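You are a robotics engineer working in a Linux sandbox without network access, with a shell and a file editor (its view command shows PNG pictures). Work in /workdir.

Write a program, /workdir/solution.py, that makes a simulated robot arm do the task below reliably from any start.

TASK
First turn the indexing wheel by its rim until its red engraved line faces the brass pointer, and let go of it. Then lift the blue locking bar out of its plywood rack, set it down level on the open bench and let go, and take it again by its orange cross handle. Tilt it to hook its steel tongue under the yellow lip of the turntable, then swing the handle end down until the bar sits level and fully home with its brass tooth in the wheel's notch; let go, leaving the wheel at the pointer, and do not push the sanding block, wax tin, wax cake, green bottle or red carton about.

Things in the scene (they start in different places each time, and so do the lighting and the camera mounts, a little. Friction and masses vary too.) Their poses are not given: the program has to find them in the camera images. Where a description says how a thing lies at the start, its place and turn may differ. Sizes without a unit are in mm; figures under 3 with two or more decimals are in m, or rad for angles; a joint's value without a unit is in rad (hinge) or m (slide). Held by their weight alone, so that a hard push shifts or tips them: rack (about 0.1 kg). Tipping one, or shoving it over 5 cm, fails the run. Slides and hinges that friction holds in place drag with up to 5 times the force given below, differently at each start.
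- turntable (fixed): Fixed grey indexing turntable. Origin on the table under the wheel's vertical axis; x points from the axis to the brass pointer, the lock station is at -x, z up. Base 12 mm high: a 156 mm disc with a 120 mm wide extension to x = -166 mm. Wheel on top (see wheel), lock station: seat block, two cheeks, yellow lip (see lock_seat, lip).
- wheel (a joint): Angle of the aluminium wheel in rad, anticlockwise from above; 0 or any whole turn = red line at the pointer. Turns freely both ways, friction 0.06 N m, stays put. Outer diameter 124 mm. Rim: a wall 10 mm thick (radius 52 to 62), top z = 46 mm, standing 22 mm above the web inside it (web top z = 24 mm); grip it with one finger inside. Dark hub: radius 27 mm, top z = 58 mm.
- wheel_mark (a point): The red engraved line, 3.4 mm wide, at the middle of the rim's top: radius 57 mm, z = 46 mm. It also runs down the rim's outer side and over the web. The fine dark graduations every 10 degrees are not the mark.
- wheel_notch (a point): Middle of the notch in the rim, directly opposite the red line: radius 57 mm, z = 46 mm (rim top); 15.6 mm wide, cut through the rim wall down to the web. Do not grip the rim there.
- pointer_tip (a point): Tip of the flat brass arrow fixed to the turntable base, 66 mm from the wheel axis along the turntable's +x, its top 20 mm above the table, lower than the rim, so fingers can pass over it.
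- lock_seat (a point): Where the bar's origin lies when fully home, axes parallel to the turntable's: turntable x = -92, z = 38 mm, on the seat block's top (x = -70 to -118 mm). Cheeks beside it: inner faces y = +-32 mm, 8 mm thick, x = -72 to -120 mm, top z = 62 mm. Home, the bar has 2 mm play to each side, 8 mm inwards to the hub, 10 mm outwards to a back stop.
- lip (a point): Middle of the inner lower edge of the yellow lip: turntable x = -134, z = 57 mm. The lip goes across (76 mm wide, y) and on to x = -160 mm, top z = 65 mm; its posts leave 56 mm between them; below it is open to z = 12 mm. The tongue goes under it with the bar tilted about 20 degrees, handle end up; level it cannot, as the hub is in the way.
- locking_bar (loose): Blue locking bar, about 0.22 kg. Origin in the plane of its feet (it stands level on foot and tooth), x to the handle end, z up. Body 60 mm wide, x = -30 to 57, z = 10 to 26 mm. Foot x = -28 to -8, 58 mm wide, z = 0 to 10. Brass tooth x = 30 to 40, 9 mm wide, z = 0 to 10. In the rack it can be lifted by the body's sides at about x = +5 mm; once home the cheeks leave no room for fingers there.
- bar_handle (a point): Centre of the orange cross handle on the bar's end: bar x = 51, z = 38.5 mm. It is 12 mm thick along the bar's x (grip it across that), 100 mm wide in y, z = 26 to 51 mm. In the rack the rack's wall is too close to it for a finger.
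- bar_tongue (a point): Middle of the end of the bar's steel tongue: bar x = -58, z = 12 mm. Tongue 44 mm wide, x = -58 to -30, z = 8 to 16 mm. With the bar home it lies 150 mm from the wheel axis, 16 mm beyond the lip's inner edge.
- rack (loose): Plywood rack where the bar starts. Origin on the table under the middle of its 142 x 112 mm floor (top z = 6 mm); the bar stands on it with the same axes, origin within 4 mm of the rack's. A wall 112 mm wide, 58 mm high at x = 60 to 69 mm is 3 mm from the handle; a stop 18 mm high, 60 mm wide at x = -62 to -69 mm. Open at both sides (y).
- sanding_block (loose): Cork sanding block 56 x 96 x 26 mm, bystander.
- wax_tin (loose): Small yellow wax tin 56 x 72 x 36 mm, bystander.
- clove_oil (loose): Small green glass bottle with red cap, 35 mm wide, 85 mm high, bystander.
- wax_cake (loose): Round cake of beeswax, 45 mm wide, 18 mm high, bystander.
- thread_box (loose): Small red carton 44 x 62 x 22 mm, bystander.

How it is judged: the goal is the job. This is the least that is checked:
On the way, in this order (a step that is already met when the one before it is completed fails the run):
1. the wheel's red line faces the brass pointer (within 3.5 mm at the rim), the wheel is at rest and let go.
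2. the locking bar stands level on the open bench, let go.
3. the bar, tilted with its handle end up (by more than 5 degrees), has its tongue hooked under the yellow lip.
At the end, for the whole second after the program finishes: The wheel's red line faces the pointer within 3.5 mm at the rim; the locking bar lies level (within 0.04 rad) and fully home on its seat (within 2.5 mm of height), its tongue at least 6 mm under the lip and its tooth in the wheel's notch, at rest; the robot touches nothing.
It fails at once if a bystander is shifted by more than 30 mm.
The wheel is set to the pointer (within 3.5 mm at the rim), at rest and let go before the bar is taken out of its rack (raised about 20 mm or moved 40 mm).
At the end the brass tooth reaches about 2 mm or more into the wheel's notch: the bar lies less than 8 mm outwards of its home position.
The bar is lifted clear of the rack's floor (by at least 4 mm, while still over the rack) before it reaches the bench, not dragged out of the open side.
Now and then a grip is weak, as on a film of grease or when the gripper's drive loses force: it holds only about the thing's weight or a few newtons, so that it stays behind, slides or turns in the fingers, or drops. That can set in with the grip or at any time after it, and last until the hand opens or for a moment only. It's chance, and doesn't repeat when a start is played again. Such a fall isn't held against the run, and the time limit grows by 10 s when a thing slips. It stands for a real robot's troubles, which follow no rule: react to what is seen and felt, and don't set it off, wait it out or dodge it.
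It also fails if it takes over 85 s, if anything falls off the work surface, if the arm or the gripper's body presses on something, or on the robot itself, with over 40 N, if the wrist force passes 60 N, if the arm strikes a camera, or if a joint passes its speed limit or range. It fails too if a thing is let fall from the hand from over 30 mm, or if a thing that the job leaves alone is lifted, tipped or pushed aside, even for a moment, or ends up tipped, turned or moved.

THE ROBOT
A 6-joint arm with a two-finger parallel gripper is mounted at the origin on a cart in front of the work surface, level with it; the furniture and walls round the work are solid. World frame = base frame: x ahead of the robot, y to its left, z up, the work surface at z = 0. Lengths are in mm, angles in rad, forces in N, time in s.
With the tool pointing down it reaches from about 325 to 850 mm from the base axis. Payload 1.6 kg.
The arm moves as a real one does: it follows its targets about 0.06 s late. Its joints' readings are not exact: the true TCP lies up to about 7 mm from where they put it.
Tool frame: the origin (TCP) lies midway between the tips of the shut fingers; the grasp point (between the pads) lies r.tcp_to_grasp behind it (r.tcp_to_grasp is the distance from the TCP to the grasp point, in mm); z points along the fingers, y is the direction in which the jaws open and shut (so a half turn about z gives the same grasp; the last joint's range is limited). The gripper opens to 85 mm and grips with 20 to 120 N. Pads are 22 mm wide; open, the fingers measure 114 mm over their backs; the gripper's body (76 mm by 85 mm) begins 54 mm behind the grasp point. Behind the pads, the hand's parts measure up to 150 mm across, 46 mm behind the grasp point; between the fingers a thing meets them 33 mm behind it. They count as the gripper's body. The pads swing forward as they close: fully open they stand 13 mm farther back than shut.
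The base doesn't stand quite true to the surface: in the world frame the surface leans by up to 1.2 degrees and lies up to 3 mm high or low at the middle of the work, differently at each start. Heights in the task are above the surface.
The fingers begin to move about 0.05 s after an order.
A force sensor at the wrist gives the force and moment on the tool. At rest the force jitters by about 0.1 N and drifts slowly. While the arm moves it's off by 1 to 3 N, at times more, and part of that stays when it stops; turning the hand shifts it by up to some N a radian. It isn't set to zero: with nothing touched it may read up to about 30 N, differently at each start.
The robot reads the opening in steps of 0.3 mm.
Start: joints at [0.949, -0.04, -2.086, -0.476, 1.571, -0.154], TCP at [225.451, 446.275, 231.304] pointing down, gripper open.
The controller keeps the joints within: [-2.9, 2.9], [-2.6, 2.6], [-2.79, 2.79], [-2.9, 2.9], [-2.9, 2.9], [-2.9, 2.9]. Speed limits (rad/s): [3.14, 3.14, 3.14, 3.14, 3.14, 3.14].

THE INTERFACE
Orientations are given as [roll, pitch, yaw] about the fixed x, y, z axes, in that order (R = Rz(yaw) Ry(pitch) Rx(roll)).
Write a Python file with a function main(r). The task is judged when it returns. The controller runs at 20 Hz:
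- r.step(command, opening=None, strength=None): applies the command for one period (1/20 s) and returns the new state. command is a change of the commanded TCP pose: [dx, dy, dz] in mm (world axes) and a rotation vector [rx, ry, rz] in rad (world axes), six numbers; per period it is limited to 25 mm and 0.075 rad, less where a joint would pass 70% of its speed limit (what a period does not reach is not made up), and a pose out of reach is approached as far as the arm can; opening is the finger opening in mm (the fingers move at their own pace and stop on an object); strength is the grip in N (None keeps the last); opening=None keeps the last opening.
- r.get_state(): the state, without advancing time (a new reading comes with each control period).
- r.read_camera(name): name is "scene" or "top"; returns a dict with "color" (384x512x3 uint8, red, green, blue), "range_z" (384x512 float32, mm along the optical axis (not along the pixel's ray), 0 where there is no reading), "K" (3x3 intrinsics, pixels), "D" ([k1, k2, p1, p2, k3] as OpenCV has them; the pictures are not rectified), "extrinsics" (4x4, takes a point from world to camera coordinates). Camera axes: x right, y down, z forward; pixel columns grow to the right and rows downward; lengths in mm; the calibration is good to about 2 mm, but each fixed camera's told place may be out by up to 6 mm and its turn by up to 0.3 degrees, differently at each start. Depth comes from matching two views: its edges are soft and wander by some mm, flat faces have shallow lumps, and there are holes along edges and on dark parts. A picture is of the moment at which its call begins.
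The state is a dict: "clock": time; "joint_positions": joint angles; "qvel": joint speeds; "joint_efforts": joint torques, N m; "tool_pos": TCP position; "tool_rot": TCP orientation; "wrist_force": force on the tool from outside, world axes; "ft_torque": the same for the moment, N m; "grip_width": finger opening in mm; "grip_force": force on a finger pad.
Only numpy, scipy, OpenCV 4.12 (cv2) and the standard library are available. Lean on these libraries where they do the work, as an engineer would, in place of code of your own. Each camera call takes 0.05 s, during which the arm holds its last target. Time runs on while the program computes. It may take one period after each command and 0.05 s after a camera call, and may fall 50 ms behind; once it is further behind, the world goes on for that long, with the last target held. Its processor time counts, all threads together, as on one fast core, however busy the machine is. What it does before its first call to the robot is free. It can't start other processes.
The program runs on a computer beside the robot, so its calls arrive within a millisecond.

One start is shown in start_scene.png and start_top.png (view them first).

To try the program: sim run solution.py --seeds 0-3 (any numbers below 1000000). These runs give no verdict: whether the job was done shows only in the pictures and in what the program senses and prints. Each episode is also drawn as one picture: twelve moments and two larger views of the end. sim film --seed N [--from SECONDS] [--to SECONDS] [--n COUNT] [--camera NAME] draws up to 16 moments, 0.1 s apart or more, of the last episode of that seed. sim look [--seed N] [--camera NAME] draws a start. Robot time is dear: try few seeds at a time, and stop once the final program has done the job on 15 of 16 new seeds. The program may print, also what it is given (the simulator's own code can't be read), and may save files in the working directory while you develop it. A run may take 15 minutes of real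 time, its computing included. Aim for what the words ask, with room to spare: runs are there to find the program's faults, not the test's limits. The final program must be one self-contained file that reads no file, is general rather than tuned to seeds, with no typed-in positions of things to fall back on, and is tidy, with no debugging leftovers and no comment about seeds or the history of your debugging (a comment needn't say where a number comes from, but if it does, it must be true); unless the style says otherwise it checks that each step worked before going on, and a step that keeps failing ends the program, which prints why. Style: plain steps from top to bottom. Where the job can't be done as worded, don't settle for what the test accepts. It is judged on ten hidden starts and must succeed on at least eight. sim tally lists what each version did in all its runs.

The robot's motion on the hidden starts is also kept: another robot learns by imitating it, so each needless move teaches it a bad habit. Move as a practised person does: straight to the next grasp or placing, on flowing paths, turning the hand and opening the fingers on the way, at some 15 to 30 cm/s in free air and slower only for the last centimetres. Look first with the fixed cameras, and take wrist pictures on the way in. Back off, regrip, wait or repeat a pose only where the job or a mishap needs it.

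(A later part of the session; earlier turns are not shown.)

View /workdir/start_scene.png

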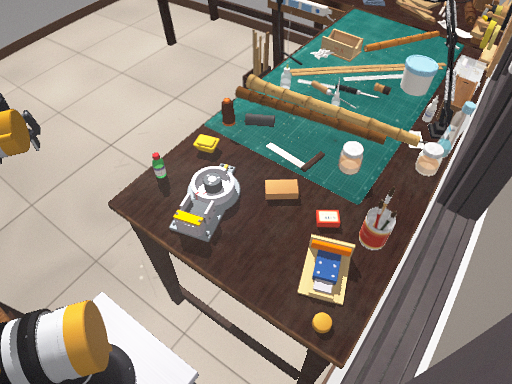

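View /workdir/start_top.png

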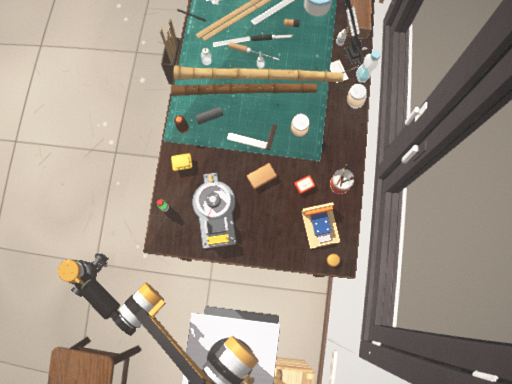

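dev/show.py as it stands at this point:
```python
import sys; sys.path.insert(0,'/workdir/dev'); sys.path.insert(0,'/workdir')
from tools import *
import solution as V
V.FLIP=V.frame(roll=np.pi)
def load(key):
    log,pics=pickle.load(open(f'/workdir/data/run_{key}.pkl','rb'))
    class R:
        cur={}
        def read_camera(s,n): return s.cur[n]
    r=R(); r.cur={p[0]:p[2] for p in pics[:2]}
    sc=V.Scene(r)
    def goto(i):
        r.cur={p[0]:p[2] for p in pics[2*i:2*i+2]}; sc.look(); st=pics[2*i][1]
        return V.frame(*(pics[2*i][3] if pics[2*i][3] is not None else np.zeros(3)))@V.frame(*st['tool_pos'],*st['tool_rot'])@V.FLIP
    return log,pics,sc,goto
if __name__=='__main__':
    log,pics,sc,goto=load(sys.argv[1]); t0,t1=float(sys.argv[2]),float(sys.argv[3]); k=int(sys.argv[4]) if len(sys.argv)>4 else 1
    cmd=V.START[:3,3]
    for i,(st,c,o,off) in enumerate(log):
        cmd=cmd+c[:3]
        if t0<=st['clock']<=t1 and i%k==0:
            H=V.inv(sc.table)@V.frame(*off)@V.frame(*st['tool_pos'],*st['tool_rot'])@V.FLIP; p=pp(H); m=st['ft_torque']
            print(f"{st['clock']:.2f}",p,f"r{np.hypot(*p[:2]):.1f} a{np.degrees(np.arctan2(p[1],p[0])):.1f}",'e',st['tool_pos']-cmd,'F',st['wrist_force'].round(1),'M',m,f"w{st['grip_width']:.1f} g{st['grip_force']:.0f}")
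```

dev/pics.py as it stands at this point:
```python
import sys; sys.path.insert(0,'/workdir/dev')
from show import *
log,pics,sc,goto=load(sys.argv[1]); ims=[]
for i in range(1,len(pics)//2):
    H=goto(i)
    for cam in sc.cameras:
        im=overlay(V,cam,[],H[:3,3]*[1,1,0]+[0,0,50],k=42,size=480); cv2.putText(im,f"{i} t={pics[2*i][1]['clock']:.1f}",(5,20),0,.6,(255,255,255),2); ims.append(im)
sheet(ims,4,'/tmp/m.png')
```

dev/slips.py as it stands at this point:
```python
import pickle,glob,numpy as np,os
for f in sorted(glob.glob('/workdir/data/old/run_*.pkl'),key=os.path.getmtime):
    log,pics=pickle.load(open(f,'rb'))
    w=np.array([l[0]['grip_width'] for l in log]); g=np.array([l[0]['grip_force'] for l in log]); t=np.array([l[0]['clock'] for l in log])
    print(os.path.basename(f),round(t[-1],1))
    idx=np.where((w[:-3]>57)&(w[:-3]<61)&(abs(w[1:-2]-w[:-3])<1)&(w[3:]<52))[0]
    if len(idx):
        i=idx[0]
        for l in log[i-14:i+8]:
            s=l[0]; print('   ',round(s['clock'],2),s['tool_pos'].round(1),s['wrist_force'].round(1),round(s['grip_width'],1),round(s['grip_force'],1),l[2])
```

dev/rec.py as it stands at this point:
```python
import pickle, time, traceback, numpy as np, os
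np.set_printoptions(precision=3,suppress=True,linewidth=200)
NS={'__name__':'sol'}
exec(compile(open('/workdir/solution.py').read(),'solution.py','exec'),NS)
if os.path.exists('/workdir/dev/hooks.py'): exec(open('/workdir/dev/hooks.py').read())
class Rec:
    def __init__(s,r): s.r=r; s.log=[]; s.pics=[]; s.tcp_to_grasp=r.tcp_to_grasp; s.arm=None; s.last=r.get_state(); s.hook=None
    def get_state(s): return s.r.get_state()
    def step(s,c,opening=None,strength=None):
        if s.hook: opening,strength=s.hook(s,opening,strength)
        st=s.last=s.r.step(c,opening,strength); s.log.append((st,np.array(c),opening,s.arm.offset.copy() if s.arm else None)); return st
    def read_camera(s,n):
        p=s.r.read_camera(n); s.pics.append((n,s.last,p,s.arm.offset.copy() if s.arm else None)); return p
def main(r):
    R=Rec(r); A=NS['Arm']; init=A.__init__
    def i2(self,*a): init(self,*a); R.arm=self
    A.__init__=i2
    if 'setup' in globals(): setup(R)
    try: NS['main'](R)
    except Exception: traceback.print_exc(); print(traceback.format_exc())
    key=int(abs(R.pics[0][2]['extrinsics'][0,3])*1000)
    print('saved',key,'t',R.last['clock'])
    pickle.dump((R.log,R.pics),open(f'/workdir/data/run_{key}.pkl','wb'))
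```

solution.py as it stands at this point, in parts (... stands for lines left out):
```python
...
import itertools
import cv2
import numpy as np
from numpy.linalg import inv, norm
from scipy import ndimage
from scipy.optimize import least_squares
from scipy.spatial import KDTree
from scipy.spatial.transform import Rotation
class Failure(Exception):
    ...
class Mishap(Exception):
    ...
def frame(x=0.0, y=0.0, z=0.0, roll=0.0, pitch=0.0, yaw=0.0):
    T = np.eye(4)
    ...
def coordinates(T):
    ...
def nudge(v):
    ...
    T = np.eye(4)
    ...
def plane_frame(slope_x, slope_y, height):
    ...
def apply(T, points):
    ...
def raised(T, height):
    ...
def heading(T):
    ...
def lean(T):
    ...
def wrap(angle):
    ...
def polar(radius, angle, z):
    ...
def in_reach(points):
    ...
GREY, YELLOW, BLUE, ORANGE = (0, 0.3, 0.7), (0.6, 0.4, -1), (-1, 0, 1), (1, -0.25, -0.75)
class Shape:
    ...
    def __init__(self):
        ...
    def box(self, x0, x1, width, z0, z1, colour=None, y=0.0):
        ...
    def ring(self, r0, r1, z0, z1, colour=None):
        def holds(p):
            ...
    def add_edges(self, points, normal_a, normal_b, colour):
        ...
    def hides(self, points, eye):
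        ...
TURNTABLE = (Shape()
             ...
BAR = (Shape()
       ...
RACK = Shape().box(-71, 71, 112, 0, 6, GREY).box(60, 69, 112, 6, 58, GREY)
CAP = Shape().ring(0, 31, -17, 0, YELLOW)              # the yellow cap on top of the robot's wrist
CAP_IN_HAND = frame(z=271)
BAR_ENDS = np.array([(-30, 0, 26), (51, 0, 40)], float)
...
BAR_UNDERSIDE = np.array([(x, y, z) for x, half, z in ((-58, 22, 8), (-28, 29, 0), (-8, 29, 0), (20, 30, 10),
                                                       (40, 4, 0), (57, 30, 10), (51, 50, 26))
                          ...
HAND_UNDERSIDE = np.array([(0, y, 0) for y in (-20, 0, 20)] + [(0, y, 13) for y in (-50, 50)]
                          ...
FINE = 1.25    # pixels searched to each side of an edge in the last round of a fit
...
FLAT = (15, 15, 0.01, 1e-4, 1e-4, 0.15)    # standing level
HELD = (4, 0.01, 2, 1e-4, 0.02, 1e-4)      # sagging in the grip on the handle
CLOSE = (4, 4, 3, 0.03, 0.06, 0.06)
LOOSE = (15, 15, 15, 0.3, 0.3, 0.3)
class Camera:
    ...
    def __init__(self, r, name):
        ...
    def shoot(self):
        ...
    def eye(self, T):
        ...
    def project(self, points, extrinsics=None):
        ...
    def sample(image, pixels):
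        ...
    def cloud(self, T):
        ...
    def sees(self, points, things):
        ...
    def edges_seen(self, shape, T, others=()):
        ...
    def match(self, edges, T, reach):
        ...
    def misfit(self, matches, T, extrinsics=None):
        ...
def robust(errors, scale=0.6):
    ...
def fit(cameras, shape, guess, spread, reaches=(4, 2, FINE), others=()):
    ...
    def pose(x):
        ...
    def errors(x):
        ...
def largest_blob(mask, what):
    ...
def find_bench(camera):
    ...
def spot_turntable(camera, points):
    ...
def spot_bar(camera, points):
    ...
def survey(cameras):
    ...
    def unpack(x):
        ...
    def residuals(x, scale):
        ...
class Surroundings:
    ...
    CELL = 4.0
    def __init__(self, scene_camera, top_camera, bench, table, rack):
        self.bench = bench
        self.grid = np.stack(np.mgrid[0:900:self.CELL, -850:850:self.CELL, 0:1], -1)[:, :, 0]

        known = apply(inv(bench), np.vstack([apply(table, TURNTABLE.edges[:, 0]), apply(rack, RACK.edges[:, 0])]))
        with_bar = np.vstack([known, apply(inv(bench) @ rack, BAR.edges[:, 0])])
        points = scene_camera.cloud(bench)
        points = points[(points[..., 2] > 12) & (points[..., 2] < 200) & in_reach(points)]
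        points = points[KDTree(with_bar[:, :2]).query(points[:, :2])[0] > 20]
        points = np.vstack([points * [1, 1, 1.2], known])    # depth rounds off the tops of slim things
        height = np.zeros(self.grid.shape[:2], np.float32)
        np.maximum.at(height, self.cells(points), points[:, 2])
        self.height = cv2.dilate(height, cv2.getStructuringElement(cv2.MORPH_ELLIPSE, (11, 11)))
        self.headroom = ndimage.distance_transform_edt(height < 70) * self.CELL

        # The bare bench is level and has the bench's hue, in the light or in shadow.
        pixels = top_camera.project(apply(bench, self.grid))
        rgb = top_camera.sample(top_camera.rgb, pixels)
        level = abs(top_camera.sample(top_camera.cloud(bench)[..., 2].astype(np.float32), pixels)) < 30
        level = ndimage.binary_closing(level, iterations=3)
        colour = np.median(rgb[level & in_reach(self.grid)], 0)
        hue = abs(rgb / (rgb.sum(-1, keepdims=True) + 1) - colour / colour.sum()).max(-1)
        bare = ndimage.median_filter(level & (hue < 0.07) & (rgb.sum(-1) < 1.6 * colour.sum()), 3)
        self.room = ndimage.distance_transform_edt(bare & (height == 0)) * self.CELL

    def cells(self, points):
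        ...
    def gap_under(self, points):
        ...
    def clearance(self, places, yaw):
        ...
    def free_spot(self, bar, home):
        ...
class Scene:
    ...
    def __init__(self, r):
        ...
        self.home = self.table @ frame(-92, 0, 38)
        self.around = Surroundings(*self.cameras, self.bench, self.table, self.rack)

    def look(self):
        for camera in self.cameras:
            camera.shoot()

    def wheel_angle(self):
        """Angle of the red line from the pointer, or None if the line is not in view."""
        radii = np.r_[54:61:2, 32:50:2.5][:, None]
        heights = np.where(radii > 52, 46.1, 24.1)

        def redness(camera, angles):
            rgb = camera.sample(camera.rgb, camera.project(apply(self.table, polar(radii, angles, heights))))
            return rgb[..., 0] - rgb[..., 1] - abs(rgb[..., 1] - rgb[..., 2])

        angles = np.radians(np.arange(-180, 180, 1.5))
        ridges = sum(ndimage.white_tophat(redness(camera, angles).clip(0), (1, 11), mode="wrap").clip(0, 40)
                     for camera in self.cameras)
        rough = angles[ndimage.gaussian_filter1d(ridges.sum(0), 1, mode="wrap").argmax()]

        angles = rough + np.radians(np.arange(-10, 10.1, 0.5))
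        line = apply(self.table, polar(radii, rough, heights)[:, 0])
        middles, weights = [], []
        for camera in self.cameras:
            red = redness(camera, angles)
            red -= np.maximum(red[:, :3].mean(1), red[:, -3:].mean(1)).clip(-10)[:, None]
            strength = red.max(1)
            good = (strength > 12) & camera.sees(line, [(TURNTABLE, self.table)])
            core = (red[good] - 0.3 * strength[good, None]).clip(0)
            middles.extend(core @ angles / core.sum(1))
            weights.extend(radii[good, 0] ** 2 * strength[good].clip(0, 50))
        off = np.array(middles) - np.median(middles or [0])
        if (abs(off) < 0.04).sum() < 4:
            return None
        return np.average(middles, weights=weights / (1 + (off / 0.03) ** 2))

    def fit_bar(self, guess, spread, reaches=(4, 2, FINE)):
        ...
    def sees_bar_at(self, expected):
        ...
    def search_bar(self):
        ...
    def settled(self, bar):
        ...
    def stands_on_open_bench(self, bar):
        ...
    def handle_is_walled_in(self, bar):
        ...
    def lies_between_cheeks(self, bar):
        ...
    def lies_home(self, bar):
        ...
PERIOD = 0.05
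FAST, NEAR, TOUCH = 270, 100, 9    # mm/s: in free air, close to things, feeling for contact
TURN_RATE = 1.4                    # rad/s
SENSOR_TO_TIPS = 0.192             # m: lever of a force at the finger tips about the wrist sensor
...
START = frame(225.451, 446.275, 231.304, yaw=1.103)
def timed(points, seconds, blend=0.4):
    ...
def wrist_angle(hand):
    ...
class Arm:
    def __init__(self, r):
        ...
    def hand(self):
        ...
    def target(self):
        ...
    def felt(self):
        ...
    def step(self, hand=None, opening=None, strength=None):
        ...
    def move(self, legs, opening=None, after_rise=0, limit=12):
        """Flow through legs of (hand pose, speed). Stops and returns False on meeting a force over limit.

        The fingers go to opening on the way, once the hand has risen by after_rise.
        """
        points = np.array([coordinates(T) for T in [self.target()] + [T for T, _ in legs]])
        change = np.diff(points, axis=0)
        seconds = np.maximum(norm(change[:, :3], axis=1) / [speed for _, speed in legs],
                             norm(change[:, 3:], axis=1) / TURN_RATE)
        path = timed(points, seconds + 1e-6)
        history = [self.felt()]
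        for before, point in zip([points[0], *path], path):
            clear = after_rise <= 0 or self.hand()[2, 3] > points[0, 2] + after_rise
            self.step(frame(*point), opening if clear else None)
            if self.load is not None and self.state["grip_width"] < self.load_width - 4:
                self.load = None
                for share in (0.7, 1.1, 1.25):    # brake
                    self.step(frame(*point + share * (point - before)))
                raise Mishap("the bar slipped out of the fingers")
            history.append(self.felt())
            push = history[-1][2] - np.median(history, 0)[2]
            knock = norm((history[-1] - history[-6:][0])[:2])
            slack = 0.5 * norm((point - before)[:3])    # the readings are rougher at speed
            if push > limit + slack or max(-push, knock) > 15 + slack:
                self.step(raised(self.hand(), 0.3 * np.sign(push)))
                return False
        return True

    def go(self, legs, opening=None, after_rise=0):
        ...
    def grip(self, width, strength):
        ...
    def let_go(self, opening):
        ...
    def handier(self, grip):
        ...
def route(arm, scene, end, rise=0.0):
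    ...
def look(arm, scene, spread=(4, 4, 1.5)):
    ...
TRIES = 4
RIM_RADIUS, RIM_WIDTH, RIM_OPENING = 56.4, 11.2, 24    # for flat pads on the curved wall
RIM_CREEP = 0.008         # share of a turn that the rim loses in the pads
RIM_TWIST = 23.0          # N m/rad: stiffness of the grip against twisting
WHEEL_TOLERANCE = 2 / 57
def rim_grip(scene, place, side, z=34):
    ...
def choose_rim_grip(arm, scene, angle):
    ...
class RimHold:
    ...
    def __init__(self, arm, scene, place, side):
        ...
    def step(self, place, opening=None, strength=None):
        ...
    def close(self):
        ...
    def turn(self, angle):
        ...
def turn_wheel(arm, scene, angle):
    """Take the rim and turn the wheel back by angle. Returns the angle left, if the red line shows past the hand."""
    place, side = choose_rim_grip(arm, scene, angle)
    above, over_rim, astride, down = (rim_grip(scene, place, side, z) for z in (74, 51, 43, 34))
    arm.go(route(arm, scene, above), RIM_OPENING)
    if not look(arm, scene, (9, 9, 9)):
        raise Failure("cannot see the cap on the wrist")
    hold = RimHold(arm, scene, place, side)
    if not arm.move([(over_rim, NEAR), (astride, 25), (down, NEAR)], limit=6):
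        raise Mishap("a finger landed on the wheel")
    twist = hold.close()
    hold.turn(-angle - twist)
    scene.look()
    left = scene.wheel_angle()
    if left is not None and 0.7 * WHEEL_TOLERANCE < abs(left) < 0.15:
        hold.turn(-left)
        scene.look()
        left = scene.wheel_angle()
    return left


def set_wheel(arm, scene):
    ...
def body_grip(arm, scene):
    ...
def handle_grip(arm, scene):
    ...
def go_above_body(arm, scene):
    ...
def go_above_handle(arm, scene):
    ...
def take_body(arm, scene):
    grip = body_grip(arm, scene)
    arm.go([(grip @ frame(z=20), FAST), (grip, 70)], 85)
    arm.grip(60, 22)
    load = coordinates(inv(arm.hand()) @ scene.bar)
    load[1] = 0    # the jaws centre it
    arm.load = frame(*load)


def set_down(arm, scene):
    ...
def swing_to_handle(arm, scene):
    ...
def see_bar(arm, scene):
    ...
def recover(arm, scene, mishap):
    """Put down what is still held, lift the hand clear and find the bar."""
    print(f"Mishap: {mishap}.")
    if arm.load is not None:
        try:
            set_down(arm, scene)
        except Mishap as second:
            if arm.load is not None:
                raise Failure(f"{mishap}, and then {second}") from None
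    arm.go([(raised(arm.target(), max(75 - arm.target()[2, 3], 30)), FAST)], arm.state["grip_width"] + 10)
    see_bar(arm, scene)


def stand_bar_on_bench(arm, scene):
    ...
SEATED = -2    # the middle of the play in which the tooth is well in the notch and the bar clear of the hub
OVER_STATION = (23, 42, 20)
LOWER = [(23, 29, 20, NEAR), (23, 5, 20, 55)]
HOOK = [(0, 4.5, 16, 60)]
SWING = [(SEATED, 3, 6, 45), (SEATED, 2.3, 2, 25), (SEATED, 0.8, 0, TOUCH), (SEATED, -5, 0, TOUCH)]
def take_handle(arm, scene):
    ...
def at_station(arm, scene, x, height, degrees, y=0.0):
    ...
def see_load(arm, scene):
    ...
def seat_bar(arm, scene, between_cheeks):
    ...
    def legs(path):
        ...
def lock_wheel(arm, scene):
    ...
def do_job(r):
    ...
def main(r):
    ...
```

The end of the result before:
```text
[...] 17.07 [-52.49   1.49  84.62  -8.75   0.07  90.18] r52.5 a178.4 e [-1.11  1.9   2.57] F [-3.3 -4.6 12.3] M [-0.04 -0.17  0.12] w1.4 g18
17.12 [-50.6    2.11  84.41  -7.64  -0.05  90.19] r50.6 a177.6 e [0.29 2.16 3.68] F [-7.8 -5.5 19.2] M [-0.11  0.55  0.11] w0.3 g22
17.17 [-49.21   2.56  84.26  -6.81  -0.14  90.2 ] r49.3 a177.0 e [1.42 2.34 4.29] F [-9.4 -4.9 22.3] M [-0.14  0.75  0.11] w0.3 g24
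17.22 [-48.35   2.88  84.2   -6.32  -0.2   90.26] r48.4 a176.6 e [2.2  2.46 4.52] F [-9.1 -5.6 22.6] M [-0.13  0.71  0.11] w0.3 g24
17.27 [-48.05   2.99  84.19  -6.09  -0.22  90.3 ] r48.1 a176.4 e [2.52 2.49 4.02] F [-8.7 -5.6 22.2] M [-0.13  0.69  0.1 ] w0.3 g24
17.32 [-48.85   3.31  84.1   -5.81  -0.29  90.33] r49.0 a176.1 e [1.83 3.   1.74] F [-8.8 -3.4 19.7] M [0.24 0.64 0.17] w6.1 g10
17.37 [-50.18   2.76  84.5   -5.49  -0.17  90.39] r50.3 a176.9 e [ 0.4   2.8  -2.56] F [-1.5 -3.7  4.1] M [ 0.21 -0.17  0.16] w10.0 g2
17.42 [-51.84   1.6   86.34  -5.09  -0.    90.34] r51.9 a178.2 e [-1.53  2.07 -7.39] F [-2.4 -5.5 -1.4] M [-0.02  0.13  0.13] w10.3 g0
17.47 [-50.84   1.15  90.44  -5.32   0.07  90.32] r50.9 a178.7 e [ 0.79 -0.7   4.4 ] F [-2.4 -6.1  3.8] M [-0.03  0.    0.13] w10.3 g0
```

```bash
cd /workdir && cat > dev/trim.py <<'E'
import sys,glob,os; sys.path.insert(0,'/workdir/dev')
from show import *
import inspect,textwrap
src=textwrap.dedent(inspect.getsource(V.Scene.wheel_angle)).replace("    if (abs(off) < 0.04).sum() < 4:","    self.n=(int((abs(off) < 0.04).sum()),len(off))\n    if (abs(off) < 0.04).sum() < 4:")
exec(src,V.__dict__); V.Scene.wheel_angle=V.wheel_angle
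for f in sorted(glob.glob('/workdir/data/run_*.pkl')+glob.glob('/workdir/data/old/run_*.pkl')):
    key=os.path.basename(f)[4:-4]
    if 'old' in f: 
        os.symlink(f,f'/workdir/data/run_o{key}.pkl'); key='o'+key
    try:
        log,pics,sc,goto=load(key); out=[]
        for i in range(2,min(len(pics)//2,6)):
            goto(i); a=sc.wheel_angle(); out.append(f"{'H' if pics[2*i][1]['grip_force']>70 else ' '}{'None' if a is None else round(a*57,1)} {sc.n}")
        print(key,' | '.join(out))
    finally:
        if key[0]=='o': os.remove(f'/workdir/data/run_{key}.pkl')
E
python3 dev/trim.py
```

```text
o336363 HNone (0, 0) |  -1.7 (18, 18) |  -2.1 (11, 11) |  -1.8 (17, 18)
o340484 H-0.4 (22, 22) |  -0.5 (22, 22) |  -0.6 (11, 11) |  -0.5 (22, 22)
o341548 HNone (0, 0) |  -0.3 (21, 21) |  -0.1 (11, 11) |  -0.2 (21, 21)
o344607 H-0.7 (21, 21) |  -1.1 (22, 22) |  -1.2 (22, 22) |  -1.1 (22, 22)
o346928 HNone (0, 0) |  0.4 (14, 14) |  None (3, 5) |  0.5 (14, 14)
o347552 H0.2 (22, 22) |  -0.4 (20, 20) |  -0.2 (15, 15) |  -0.4 (20, 20)
o354351 H-0.1 (11, 11) |  -0.3 (9, 9) |  -0.6 (8, 8) |  None (3, 3)
o354978 HNone (0, 0) |  -0.6 (12, 12) |  -0.3 (23, 23) |  -0.2 (23, 23)
o355096 HNone (0, 0) |  1.5 (16, 16) |  1.3 (10, 10) |  1.5 (20, 20)
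o355547 HNone (0, 0) |  -2.3 (16, 16) |  -1.8 (16, 16) | H0.8 (15, 15)
o361347 HNone (0, 0) |  -0.2 (19, 19) |  0.7 (8, 8) |  -0.1 (19, 19)
o364604 H-0.8 (15, 15) |  -0.8 (14, 14) |  -0.8 (11, 11) |  -0.8 (14, 14)
347605 HNone (0, 0) |  -0.4 (24, 24) |  -0.2 (12, 12) |  -0.4 (24, 24)
350359 HNone (2, 2) |  -0.1 (14, 14) |  -0.1 (9, 9) |  0.1 (9, 9)
352806 HNone (0, 0) |  -0.2 (22, 22) |  -0.6 (11, 11) |  -0.2 (22, 22)
353423 H-0.2 (14, 16) |  -0.4 (15, 15) |  -0.3 (5, 5) |  -0.3 (15, 15)
360574 H0.2 (22, 22) |  -0.1 (20, 21) |  -0.0 (22, 22) |  -0.0 (22, 22)
361502 H-0.1 (16, 16) |  -0.2 (15, 15) |  0.7 (5, 5) |  -0.1 (16, 16)
362353 H2.4 (4, 5) | HNone (0, 0) |  -1.8 (21, 21) |  -1.7 (11, 11)
363611 H44.4 (7, 7) |  None (0, 0) | HNone (0, 0) |  -0.4 (19, 19)
```

```bash
cd /workdir && python3 - <<'E'
import re
s=open('solution.py').read()

s=s.replace('''    def wheel_angle(self):
        """Angle of the red line from the pointer, or None if the line is not in view."""''','''    def wheel_angle(self, least=4):
        """Angle of the red line from the pointer, or None unless at least that many points of it are in view."""''')
s=s.replace("if (abs(off) < 0.04).sum() < 4:","if (abs(off) < 0.04).sum() < least:")
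s=s.replace('''    left = scene.wheel_angle()
    if left is not None and 0.7 * WHEEL_TOLERANCE < abs(left) < 0.15:
        hold.turn(-left)
        scene.look()
        left = scene.wheel_angle()
''','''    left = scene.wheel_angle(least=8)
    if left is not None and 0.7 * WHEEL_TOLERANCE < abs(left) < 0.15:
        hold.turn(-left)
        scene.look()
        left = scene.wheel_angle(least=8)
''')

s=s.replace('''                for share in (0.7, 1.1, 1.25):    # brake
                    self.step(frame(*point + share * (point - before)))
''','''                for share in (0.7, 1.1, 1.25):    # brake, sinking no further, and keep the fingers off the bar
                    self.step(frame(*point + share * (point - before) * [1, 1, 0, 1, 1, 1]), self.load_width + 10)
''')
s=s.replace('''    arm.go([(raised(arm.target(), max(75 - arm.target()[2, 3], 30)), FAST)], arm.state["grip_width"] + 10)
    see_bar(arm, scene)
''','''    arm.let_go(min(arm.state["grip_width"] + 10, 85))
    arm.go([(raised(arm.target(), max(75 - arm.target()[2, 3], 30)), FAST)])
    see_bar(arm, scene)
''')
s=s.replace('''    arm.go([(grip @ frame(z=20), FAST), (grip, 70)], 85)
    arm.grip(60, 22)
''','''    if not arm.move([(grip @ frame(z=20), FAST), (grip, 70)], 85):
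        if (inv(grip) @ arm.hand())[2, 3] > 7:    # any lower, and the pads still reach the body's sides
            raise Mishap("the hand met something beside the bar")
        arm.move([(arm.hand() @ frame(z=2), NEAR)], limit=np.inf)
    arm.grip(60, 22)
''')

s=s.replace('''        points = np.vstack([points * [1, 1, 1.2], known])    # depth rounds off the tops of slim things
''','''        self.bystanders = KDTree(points[:, :2])
        points = np.vstack([points * [1, 1, 1.2], known])    # depth rounds off the tops of slim things
''')
open('solution.py','w').write(s)
E
cat > dev/spots.py <<'E'
import sys,glob,os,time; sys.path.insert(0,'/workdir/dev')
from show import *
import cv2
fs=sorted(glob.glob('/workdir/data/run_*.pkl')+glob.glob('/workdir/data/old/run_*.pkl'))
tiles=[]
for f in fs:
    log,pics=pickle.load(open(f,'rb'))
    class R:
        def read_camera(s,n): return {p[0]:p[2] for p in pics[:2]}[n]
    sc=V.Scene(R()); a=sc.around
    t=time.process_time(); spot=a.free_spot(sc.bar,sc.home); t=time.process_time()-t
    cam=sc.cameras[1]; img=cam.sample(cam.rgb,cam.project(V.apply(a.bench,a.grid))).astype(np.uint8).copy()
    b=a.bystanders.data if hasattr(a.bystanders,'data') and isinstance(a.bystanders,V.KDTree) else a.grid[a.bystanders==0]
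    img[a.cells(b)]=(255,0,255)
    img=cv2.resize(img,None,fx=2,fy=2,interpolation=cv2.INTER_NEAREST)
    P=lambda p:(int((p[1]+850)/2),int(p[0]/2))
    cv2.line(img,P(sc.bar[:2,3]),P(spot[:2,3]),(0,255,0),1); cv2.line(img,P(spot[:2,3]),P(sc.home[:2,3]),(0,255,255),1)
    cv2.polylines(img,[np.array([P(p) for p in V.apply(spot,[(-58,-22,0),(57,-50,0),(57,50,0),(-58,22,0)])])],True,(255,255,255))
    tiles.append(img[120:440,230:620][::-1,::-1])
    print(os.path.basename(f),sc.table[:2,3].round(),sc.bar[:2,3].round(),spot[:2,3].round(),round(t,3),round(V.norm(spot[:2,3]-sc.bar[:2,3])+V.norm(spot[:2,3]-sc.home[:2,3])))
cv2.imwrite('/tmp/m.png',np.vstack([np.hstack(tiles[i:i+5]) for i in range(0,20,5)])[...,::-1])
E
python3 dev/spots.py
```

View /tmp/m.png

```text
run_336363.pkl [542. 146.] [ 572. -114.] [432. -10.] 0.015 317
run_340484.pkl [528. 144.] [ 503. -307.] [464. -34.] 0.017 467
run_341548.pkl [549. 152.] [ 443. -317.] [488. -42.] 0.014 482
run_344607.pkl [547.  59.] [ 520. -222.] [440. -74.] 0.012 328
run_346928.pkl [618. 173.] [ 511. -145.] [496.  30.] 0.012 348
run_347552.pkl [603. 178.] [ 569. -211.] [536.  22.] 0.016 408
run_354351.pkl [589. 184.] [ 532. -276.] [512.   6.] 0.015 436
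run_354978.pkl [534.  75.] [ 543. -126.] [ 472. -282.] 0.022 552
run_355096.pkl [575. 140.] [ 512. -256.] [496. -18.] 0.015 416
run_355547.pkl [609. 194.] [ 537. -237.] [520.  22.] 0.013 416
run_361347.pkl [576. 112.] [ 557. -181.] [464. -34.] 0.011 343
run_364604.pkl [607.  82.] [ 484. -251.] [ 496. -106.] 0.012 330
run_347605.pkl [543. 128.] [ 494. -186.] [464. -18.] 0.012 339
run_350359.pkl [559. 139.] [ 558. -174.] [480. -34.] 0.011 314
run_352806.pkl [586.  98.] [ 474. -132.] [432.   6.] 0.01 276
run_353423.pkl [568. 144.] [ 468. -217.] [472. -34.] 0.014 368
run_360574.pkl [618. 135.] [ 497. -291.] [512. -74.] 0.012 445
run_361502.pkl [552. 178.] [ 449. -211.] [456.   6.] 0.017 403
run_362353.pkl [555. 104.] [ 519. -188.] [448. -26.] 0.017 316
run_363611.pkl [594. 166.] [ 520. -175.] [512.   6.] 0.012 365
```

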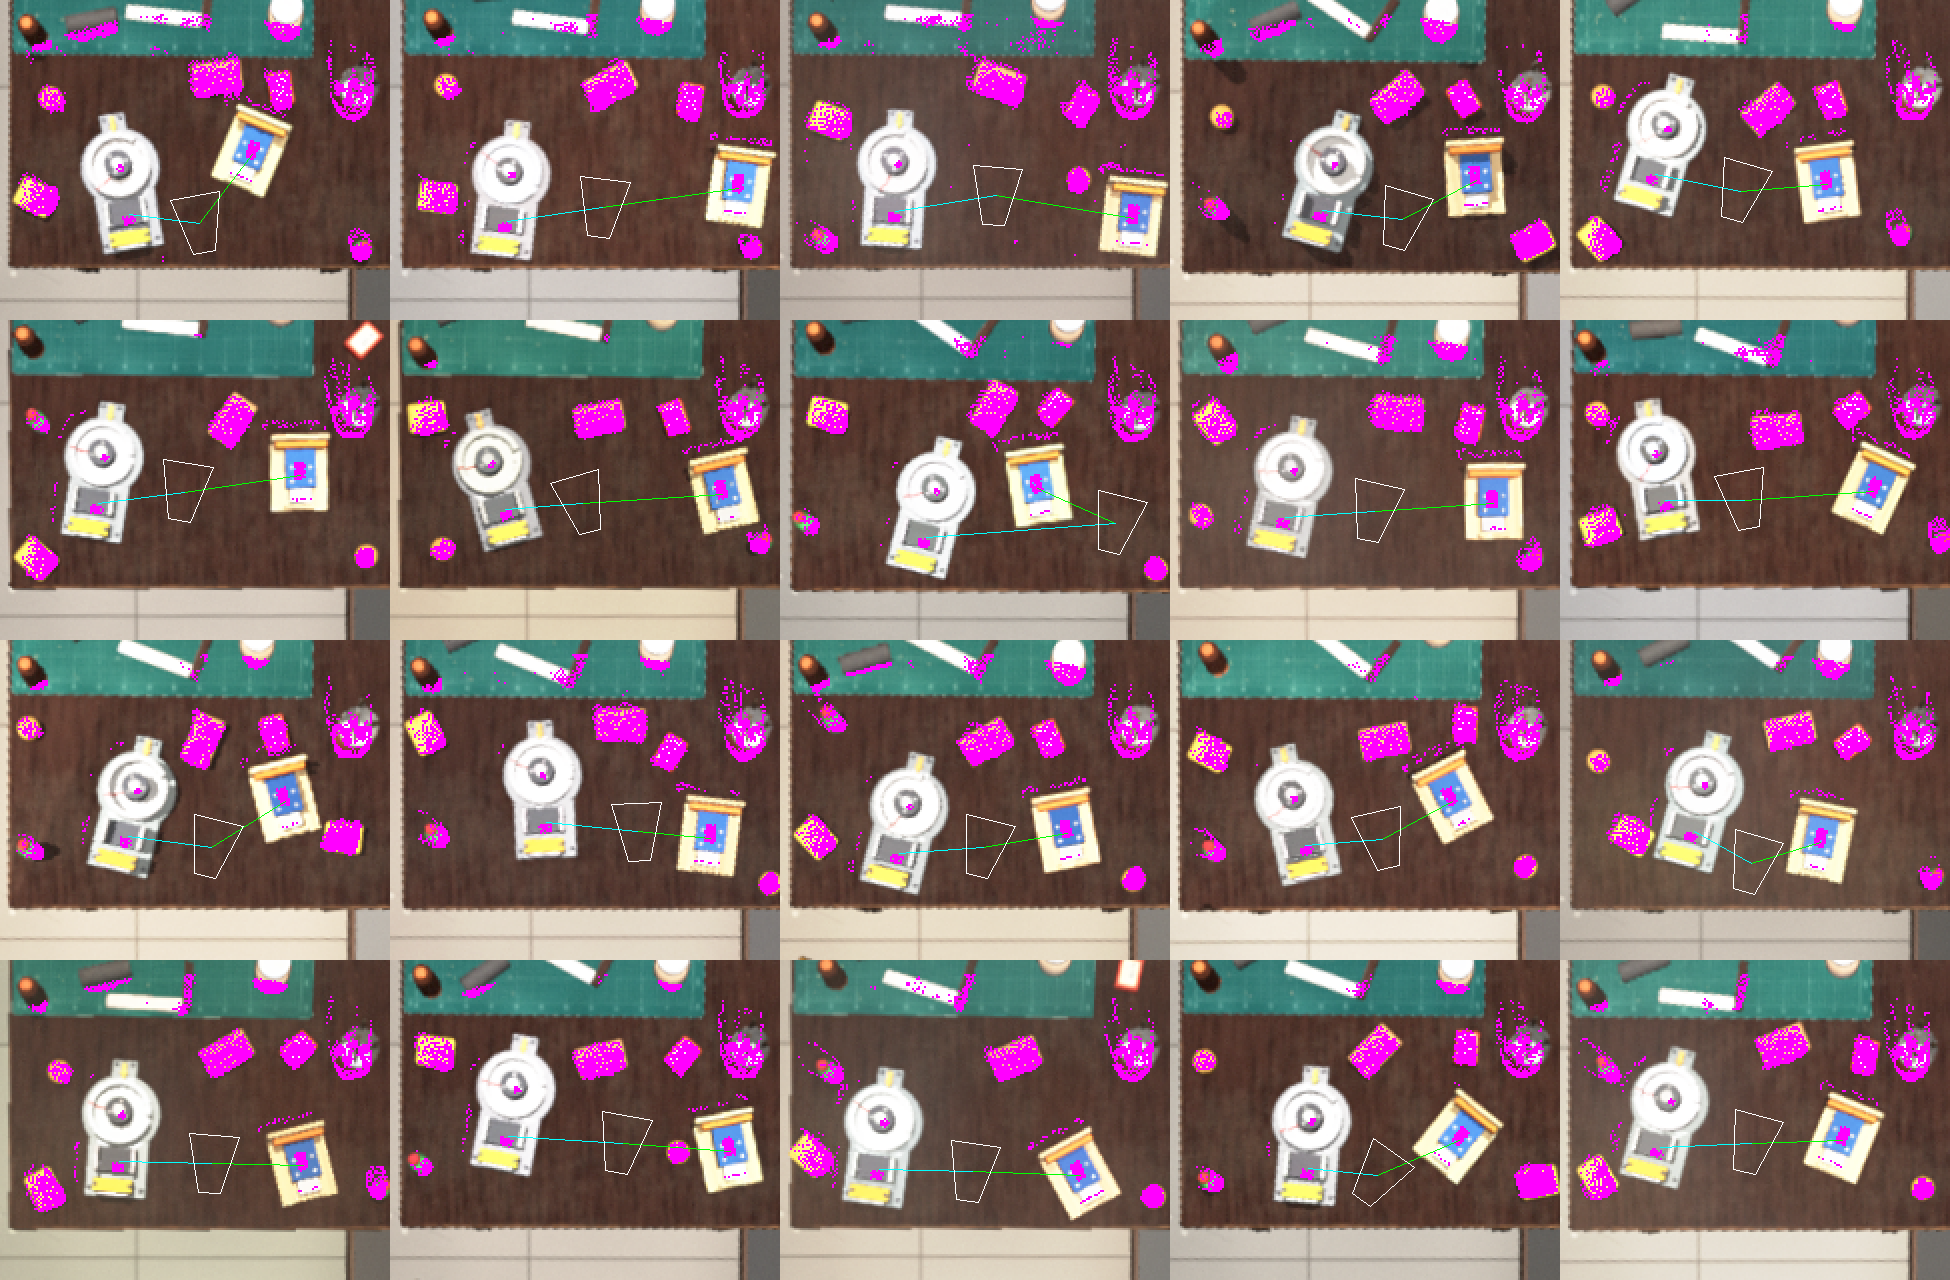

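```bash
cd /workdir && sed -i '/self.bystanders = KDTree/d' solution.py && echo "{360574:('body',9),347605:('low',13),353423:('low',7),363611:('body',6)}" > dev/plan.txt && sim run dev/rec.py --seeds 12 2>&1 | grep -v "sees" ; sim run dev/rec.py --seeds 17-19 2>&1 | grep -v "sees"
```

```text
seed 12: ran (19.52 s, 0.42 s of it while the program computed)
  peaks (forces smoothed over 0.04 s; joint_speed as a share of its limit): {'wrist_N': 25.35, 'joint_speed': 0.48}
  printed:
    6.0 turned 93 left 0.22 [ 3.219 -1.201  3.685]
    The red line is -0.1 mm from the pointer.
    INJECT body 9 10.15
    Mishap: the bar slipped out of the fingers.
    11.3 see_bar False rel home [  53.047 -351.783  -37.539   -0.128   -0.012    0.809]
    12.37 see_bar True rel home [  53.946 -351.635  -37.46    -0.128   -0.011    0.81 ]
    Mishap: the hand met something beside the bar.
    13.72 see_bar True rel home [  53.646 -351.712  -37.484   -0.128   -0.012    0.808]
    14.27 see_bar True rel home [  54.058 -351.418  -37.466   -0.128   -0.013    0.796]
    Mishap: the hand met something beside the bar.
    15.62 see_bar True rel home [  53.727 -351.61   -37.484   -0.128   -0.013    0.8  ]
    16.17 see_bar True rel home [  53.913 -351.52   -37.473   -0.128   -0.012    0.802]
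    Mishap: the hand met something beside the bar.
    17.52 see_bar True rel home [  53.778 -351.572  -37.482   -0.128   -0.013    0.801]
    18.07 see_bar True rel home [  53.904 -351.593  -37.468   -0.128   -0.012    0.805]
    Stopped: the bar will not stand on the bench.
    saved 360574 t 18.0667
seed 12 drawn, picture: /workdir/pics/film_52_12.png
1 run
seed 17: ran (19.53 s, 0.23 s of it while the program computed)
  peaks (forces smoothed over 0.04 s; joint_speed as a share of its limit): {'wrist_N': 19.34, 'joint_speed': 0.44}
  printed:
    5.58 turned 79 left -0.32 [0.775 2.768 2.3  ]
    The red line is -0.4 mm from the pointer.
    12.68 see_bar True rel home [  11.585 -185.747  -38.      -0.      -0.       0.01 ]
    INJECT low 7 16.3833
    17.28 seat False [-0.64   0.595  4.322  0.001 -0.007  0.001]
    18.08 see_bar True rel home [-1.657  0.85  -0.    -0.     0.     0.001]
    Done: the bar lies -1.7 mm inwards of home and +0.8 mm aside, the red line -0.3 mm from the pointer.
    saved 353423 t 18.0833
seed 18: ran (19.37 s, 0.53 s of it while the program computed)
  peaks (forces smoothed over 0.04 s; joint_speed as a share of its limit): {'wrist_N': 20.11, 'joint_speed': 0.46}
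  printed:
    6.9 turned 157 left None [ 4.668 -0.137  2.015]
    The red line is -0.4 mm from the pointer.
    13.4 see_bar True rel home [  53.159 -160.622  -38.      -0.      -0.      -0.011]
    INJECT low 13 16.65
    Mishap: the bar slipped out of the fingers.
    17.8 see_bar False rel home [ 6.541  0.     0.127 -0.    -0.006 -0.   ]
    Done: the bar lies +6.5 mm inwards of home and +0.0 mm aside, the red line -0.4 mm from the pointer.
    saved 347605 t 17.8
seed 19: ran (23.26 s, 0.51 s of it while the program computed)
  peaks (forces smoothed over 0.04 s; joint_speed as a share of its limit): {'wrist_N': 24.5, 'joint_speed': 0.45}
  printed:
    6.17 turned 89 left None [-1.126  2.734  3.205]
    The red line is +1.0 mm from the pointer.
    INJECT body 6 9.5167
    Mishap: the bar slipped out of the fingers.
    10.67 see_bar False rel home [ 102.955 -353.667  -32.      -0.      -0.      -0.158]
    11.69 see_bar True rel home [ 103.032 -353.576  -32.      -0.      -0.      -0.16 ]
    16.29 see_bar True rel home [  58.715 -192.438  -38.      -0.      -0.       0.011]
    20.99 seat False [-1.543  0.547  1.047  0.002 -0.002  0.003]
    21.79 see_bar True rel home [-1.113  1.476 -0.    -0.    -0.     0.013]
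    Done: the bar lies -1.1 mm inwards of home and +1.5 mm aside, the red line +1.0 mm from the pointer.
    saved 363611 t 21.7917
seed 17 drawn, picture: /workdir/pics/film_55_17.png
seed 18 drawn, picture: /workdir/pics/film_55_18.png
seed 19 drawn, picture: /workdir/pics/film_55_19.png
3 run
```

```bash
cd /workdir && python3 dev/show.py 360574 12.3 13.3 1; python3 - <<'E'
import sys; sys.path.insert(0,'/workdir/dev')
from show import *
log,pics,sc,goto=load('360574')
B=sc.home@V.frame(53.9,-351.6,-37.46,-0.128,-0.011,0.81)
print('bar in rack',V.coordinates(V.inv(sc.rack)@B))
for st,c,o,off in log:
    if 12.6<st['clock']<13.0:
        H=V.frame(*off)@V.frame(*st['tool_pos'],*st['tool_rot'])@V.FLIP
        print(round(st['clock'],2),V.coordinates(V.inv(B)@H).round(2), V.apply(V.inv(sc.rack)@H,[(0,-43,13),(0,-57,13),(0,43,13),(0,57,13),(0,-75,60)]).round(0).tolist())
import cv2
i=len(pics)//2-1; goto(i); t=[]
for cam in sc.cameras:
    u,v=cam.project(B[:3,3][None])[0].astype(int); t.append(cv2.resize(cam.rgb[v-50:v+50,u-50:u+50].astype(np.uint8),None,fx=6,fy=6,interpolation=cv2.INTER_CUBIC))
cv2.imwrite('/tmp/m.png',np.hstack(t)[...,::-1])
E
```

View /tmp/m.png

```text
12.32 [ -40.11 -343.12   60.69   -7.35   -0.83   46.18] r345.5 a-96.7 e [1.33 0.09 1.68] F [ 1.9  7.4 -1.6] M [-0.31  0.13 -0.19] w85.1 g0
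12.37 [ -40.1  -343.31   60.53   -7.41   -0.83   46.38] r345.6 a-96.7 e [ 1.31 -0.1   1.52] F [ 2.2  7.4 -1.9] M [-0.29  0.12 -0.19] w85.1 g0
12.52 [ -40.98 -342.98   59.84   -7.39   -0.82   46.44] r345.4 a-96.8 e [0.88 0.14 1.4 ] F [ 2.   7.6 -1.6] M [-0.3   0.13 -0.19] w85.1 g0
12.57 [ -40.95 -343.01   59.1    -7.41   -0.81   46.44] r345.4 a-96.8 e [0.62 0.35 2.8 ] F [ 2.2  8.  -0.8] M [-0.3   0.1  -0.19] w85.1 g0
12.62 [ -41.04 -343.03   56.57   -7.4    -0.78   46.44] r345.5 a-96.8 e [-0.11  0.9   5.11] F [ 1.7  8.  -0.3] M [-0.31  0.12 -0.19] w85.1 g0
12.67 [ -40.84 -342.88   51.47   -7.35   -0.74   46.48] r345.3 a-96.8 e [-0.82  1.84  7.45] F [ 2.3  8.1 -0.8] M [-0.28  0.13 -0.19] w85.1 g0
12.72 [ -39.94 -342.71   44.28   -7.31   -0.72   46.56] r345.0 a-96.6 e [-0.98  2.79  8.97] F [ 1.2  8.6 -2.2] M [-0.29  0.12 -0.19] w85.1 g0
12.77 [ -39.13 -343.23   35.73   -7.25   -0.69   46.58] r345.5 a-96.5 e [-1.2   2.98  8.55] F [ 1.8  8.3 -1.4] M [-0.27  0.13 -0.19] w85.1 g0
12.82 [ -38.55 -344.16   27.39   -7.18   -0.64   46.55] r346.3 a-96.4 e [-1.47  2.6   6.52] F [ 0.9  8.2 -2.1] M [-0.28  0.13 -0.19] w85.1 g0
12.87 [ -38.18 -345.46   20.62   -7.13   -0.61   46.46] r347.6 a-96.3 e [-1.76  1.69  4.32] F [ 2.4  7.3 -1.5] M [-0.27  0.12 -0.19] w85.1 g0
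12.92 [ -37.85 -346.64   15.72   -7.2    -0.46   46.43] r348.7 a-96.2 e [-1.96  0.81  3.02] F [ 2.1  7.2 -1.8] M [-0.3   0.13 -0.19] w85.1 g0
12.97 [ -37.01 -346.41   12.14   -7.18   -0.62   46.45] r348.4 a-96.1 e [-1.34  1.18  2.5 ] F [-1.8  9.   9.2] M [ 0.2   1.04 -0.14] w85.1 g8
13.02 [ -34.05 -348.69   12.54   -7.87   -0.67   46.44] r350.3 a-95.6 e [ 0.89 -1.37  5.35] F [-2.6  4.9 22.8] M [-0.38  1.36 -0.09] w85.1 g12
13.07 [ -32.59 -349.98   12.69   -8.15   -0.72   46.39] r351.5 a-95.3 e [ 1.18 -1.54 -0.11] F [ 0.   3.9 19. ] M [-0.64  0.74 -0.13] w85.1 g10
13.12 [ -32.7  -350.05   13.36   -8.15   -0.7    46.4 ] r351.6 a-95.3 e [ 1.06 -1.58  0.56] F [0.9 7.2 3.9] M [-0.34  0.37 -0.16] w85.1 g2
13.17 [ -32.95 -350.06   13.46   -8.12   -0.66   46.4 ] r351.6 a-95.4 e [ 0.81 -1.55  0.15] F [0.9 7.  3.5] M [-0.3   0.37 -0.17] w85.1 g3
13.22 [ -33.36 -349.92   13.63   -8.04   -0.62   46.4 ] r351.5 a-95.4 e [ 0.42 -1.33 -1.86] F [1.4 7.3 0.1] M [-0.25  0.23 -0.17] w85.1 g1
13.27 [ -34.11 -348.9    14.73   -7.76   -0.69   46.42] r350.6 a-95.6 e [-0.13 -0.17 -5.85] F [ 3.1  9.2 -3.6] M [-0.1   0.07 -0.16] w85.1 g0
bar in rack [34.4  82.78  0.54 -0.13 -0.01  0.41]
12.62 [ 4.8   0.83 56.55 -0.   -0.    0.  ] [[51.0, 54.0, 75.0], [57.0, 41.0, 77.0], [17.0, 132.0, 64.0], [12.0, 145.0, 62.0], [61.0, 30.0, 126.0]]
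12.67 [ 4.99  1.44 51.48 -0.   -0.    0.  ] [[51.0, 54.0, 70.0], [57.0, 41.0, 72.0], [18.0, 132.0, 59.0], [12.0, 145.0, 57.0], [61.0, 30.0, 121.0]]
12.72 [ 5.65  1.83 44.28  0.   -0.    0.  ] [[52.0, 54.0, 63.0], [58.0, 41.0, 64.0], [18.0, 132.0, 52.0], [13.0, 145.0, 50.0], [62.0, 30.0, 113.0]]
12.77 [ 5.74  1.98 35.67  0.   -0.    0.  ] [[53.0, 53.0, 54.0], [58.0, 40.0, 56.0], [19.0, 131.0, 43.0], [13.0, 144.0, 41.0], [63.0, 29.0, 105.0]]
12.82 [ 5.37  2.   27.27  0.   -0.    0.  ] [[53.0, 52.0, 46.0], [59.0, 39.0, 47.0], [19.0, 130.0, 35.0], [14.0, 143.0, 33.0], [63.0, 28.0, 96.0]]
12.87 [ 4.62  1.7  20.41  0.    0.    0.  ] [[53.0, 51.0, 39.0], [58.0, 38.0, 41.0], [19.0, 129.0, 28.0], [14.0, 142.0, 26.0], [63.0, 27.0, 89.0]]
12.92 [ 3.93  1.28 15.43  0.    0.    0.  ] [[53.0, 50.0, 34.0], [58.0, 37.0, 36.0], [19.0, 128.0, 23.0], [13.0, 141.0, 21.0], [63.0, 26.0, 85.0]]
12.97 [ 4.64  1.3  11.82  0.    0.    0.  ] [[54.0, 49.0, 30.0], [59.0, 37.0, 32.0], [20.0, 128.0, 20.0], [14.0, 140.0, 18.0], [63.0, 25.0, 81.0]]
```

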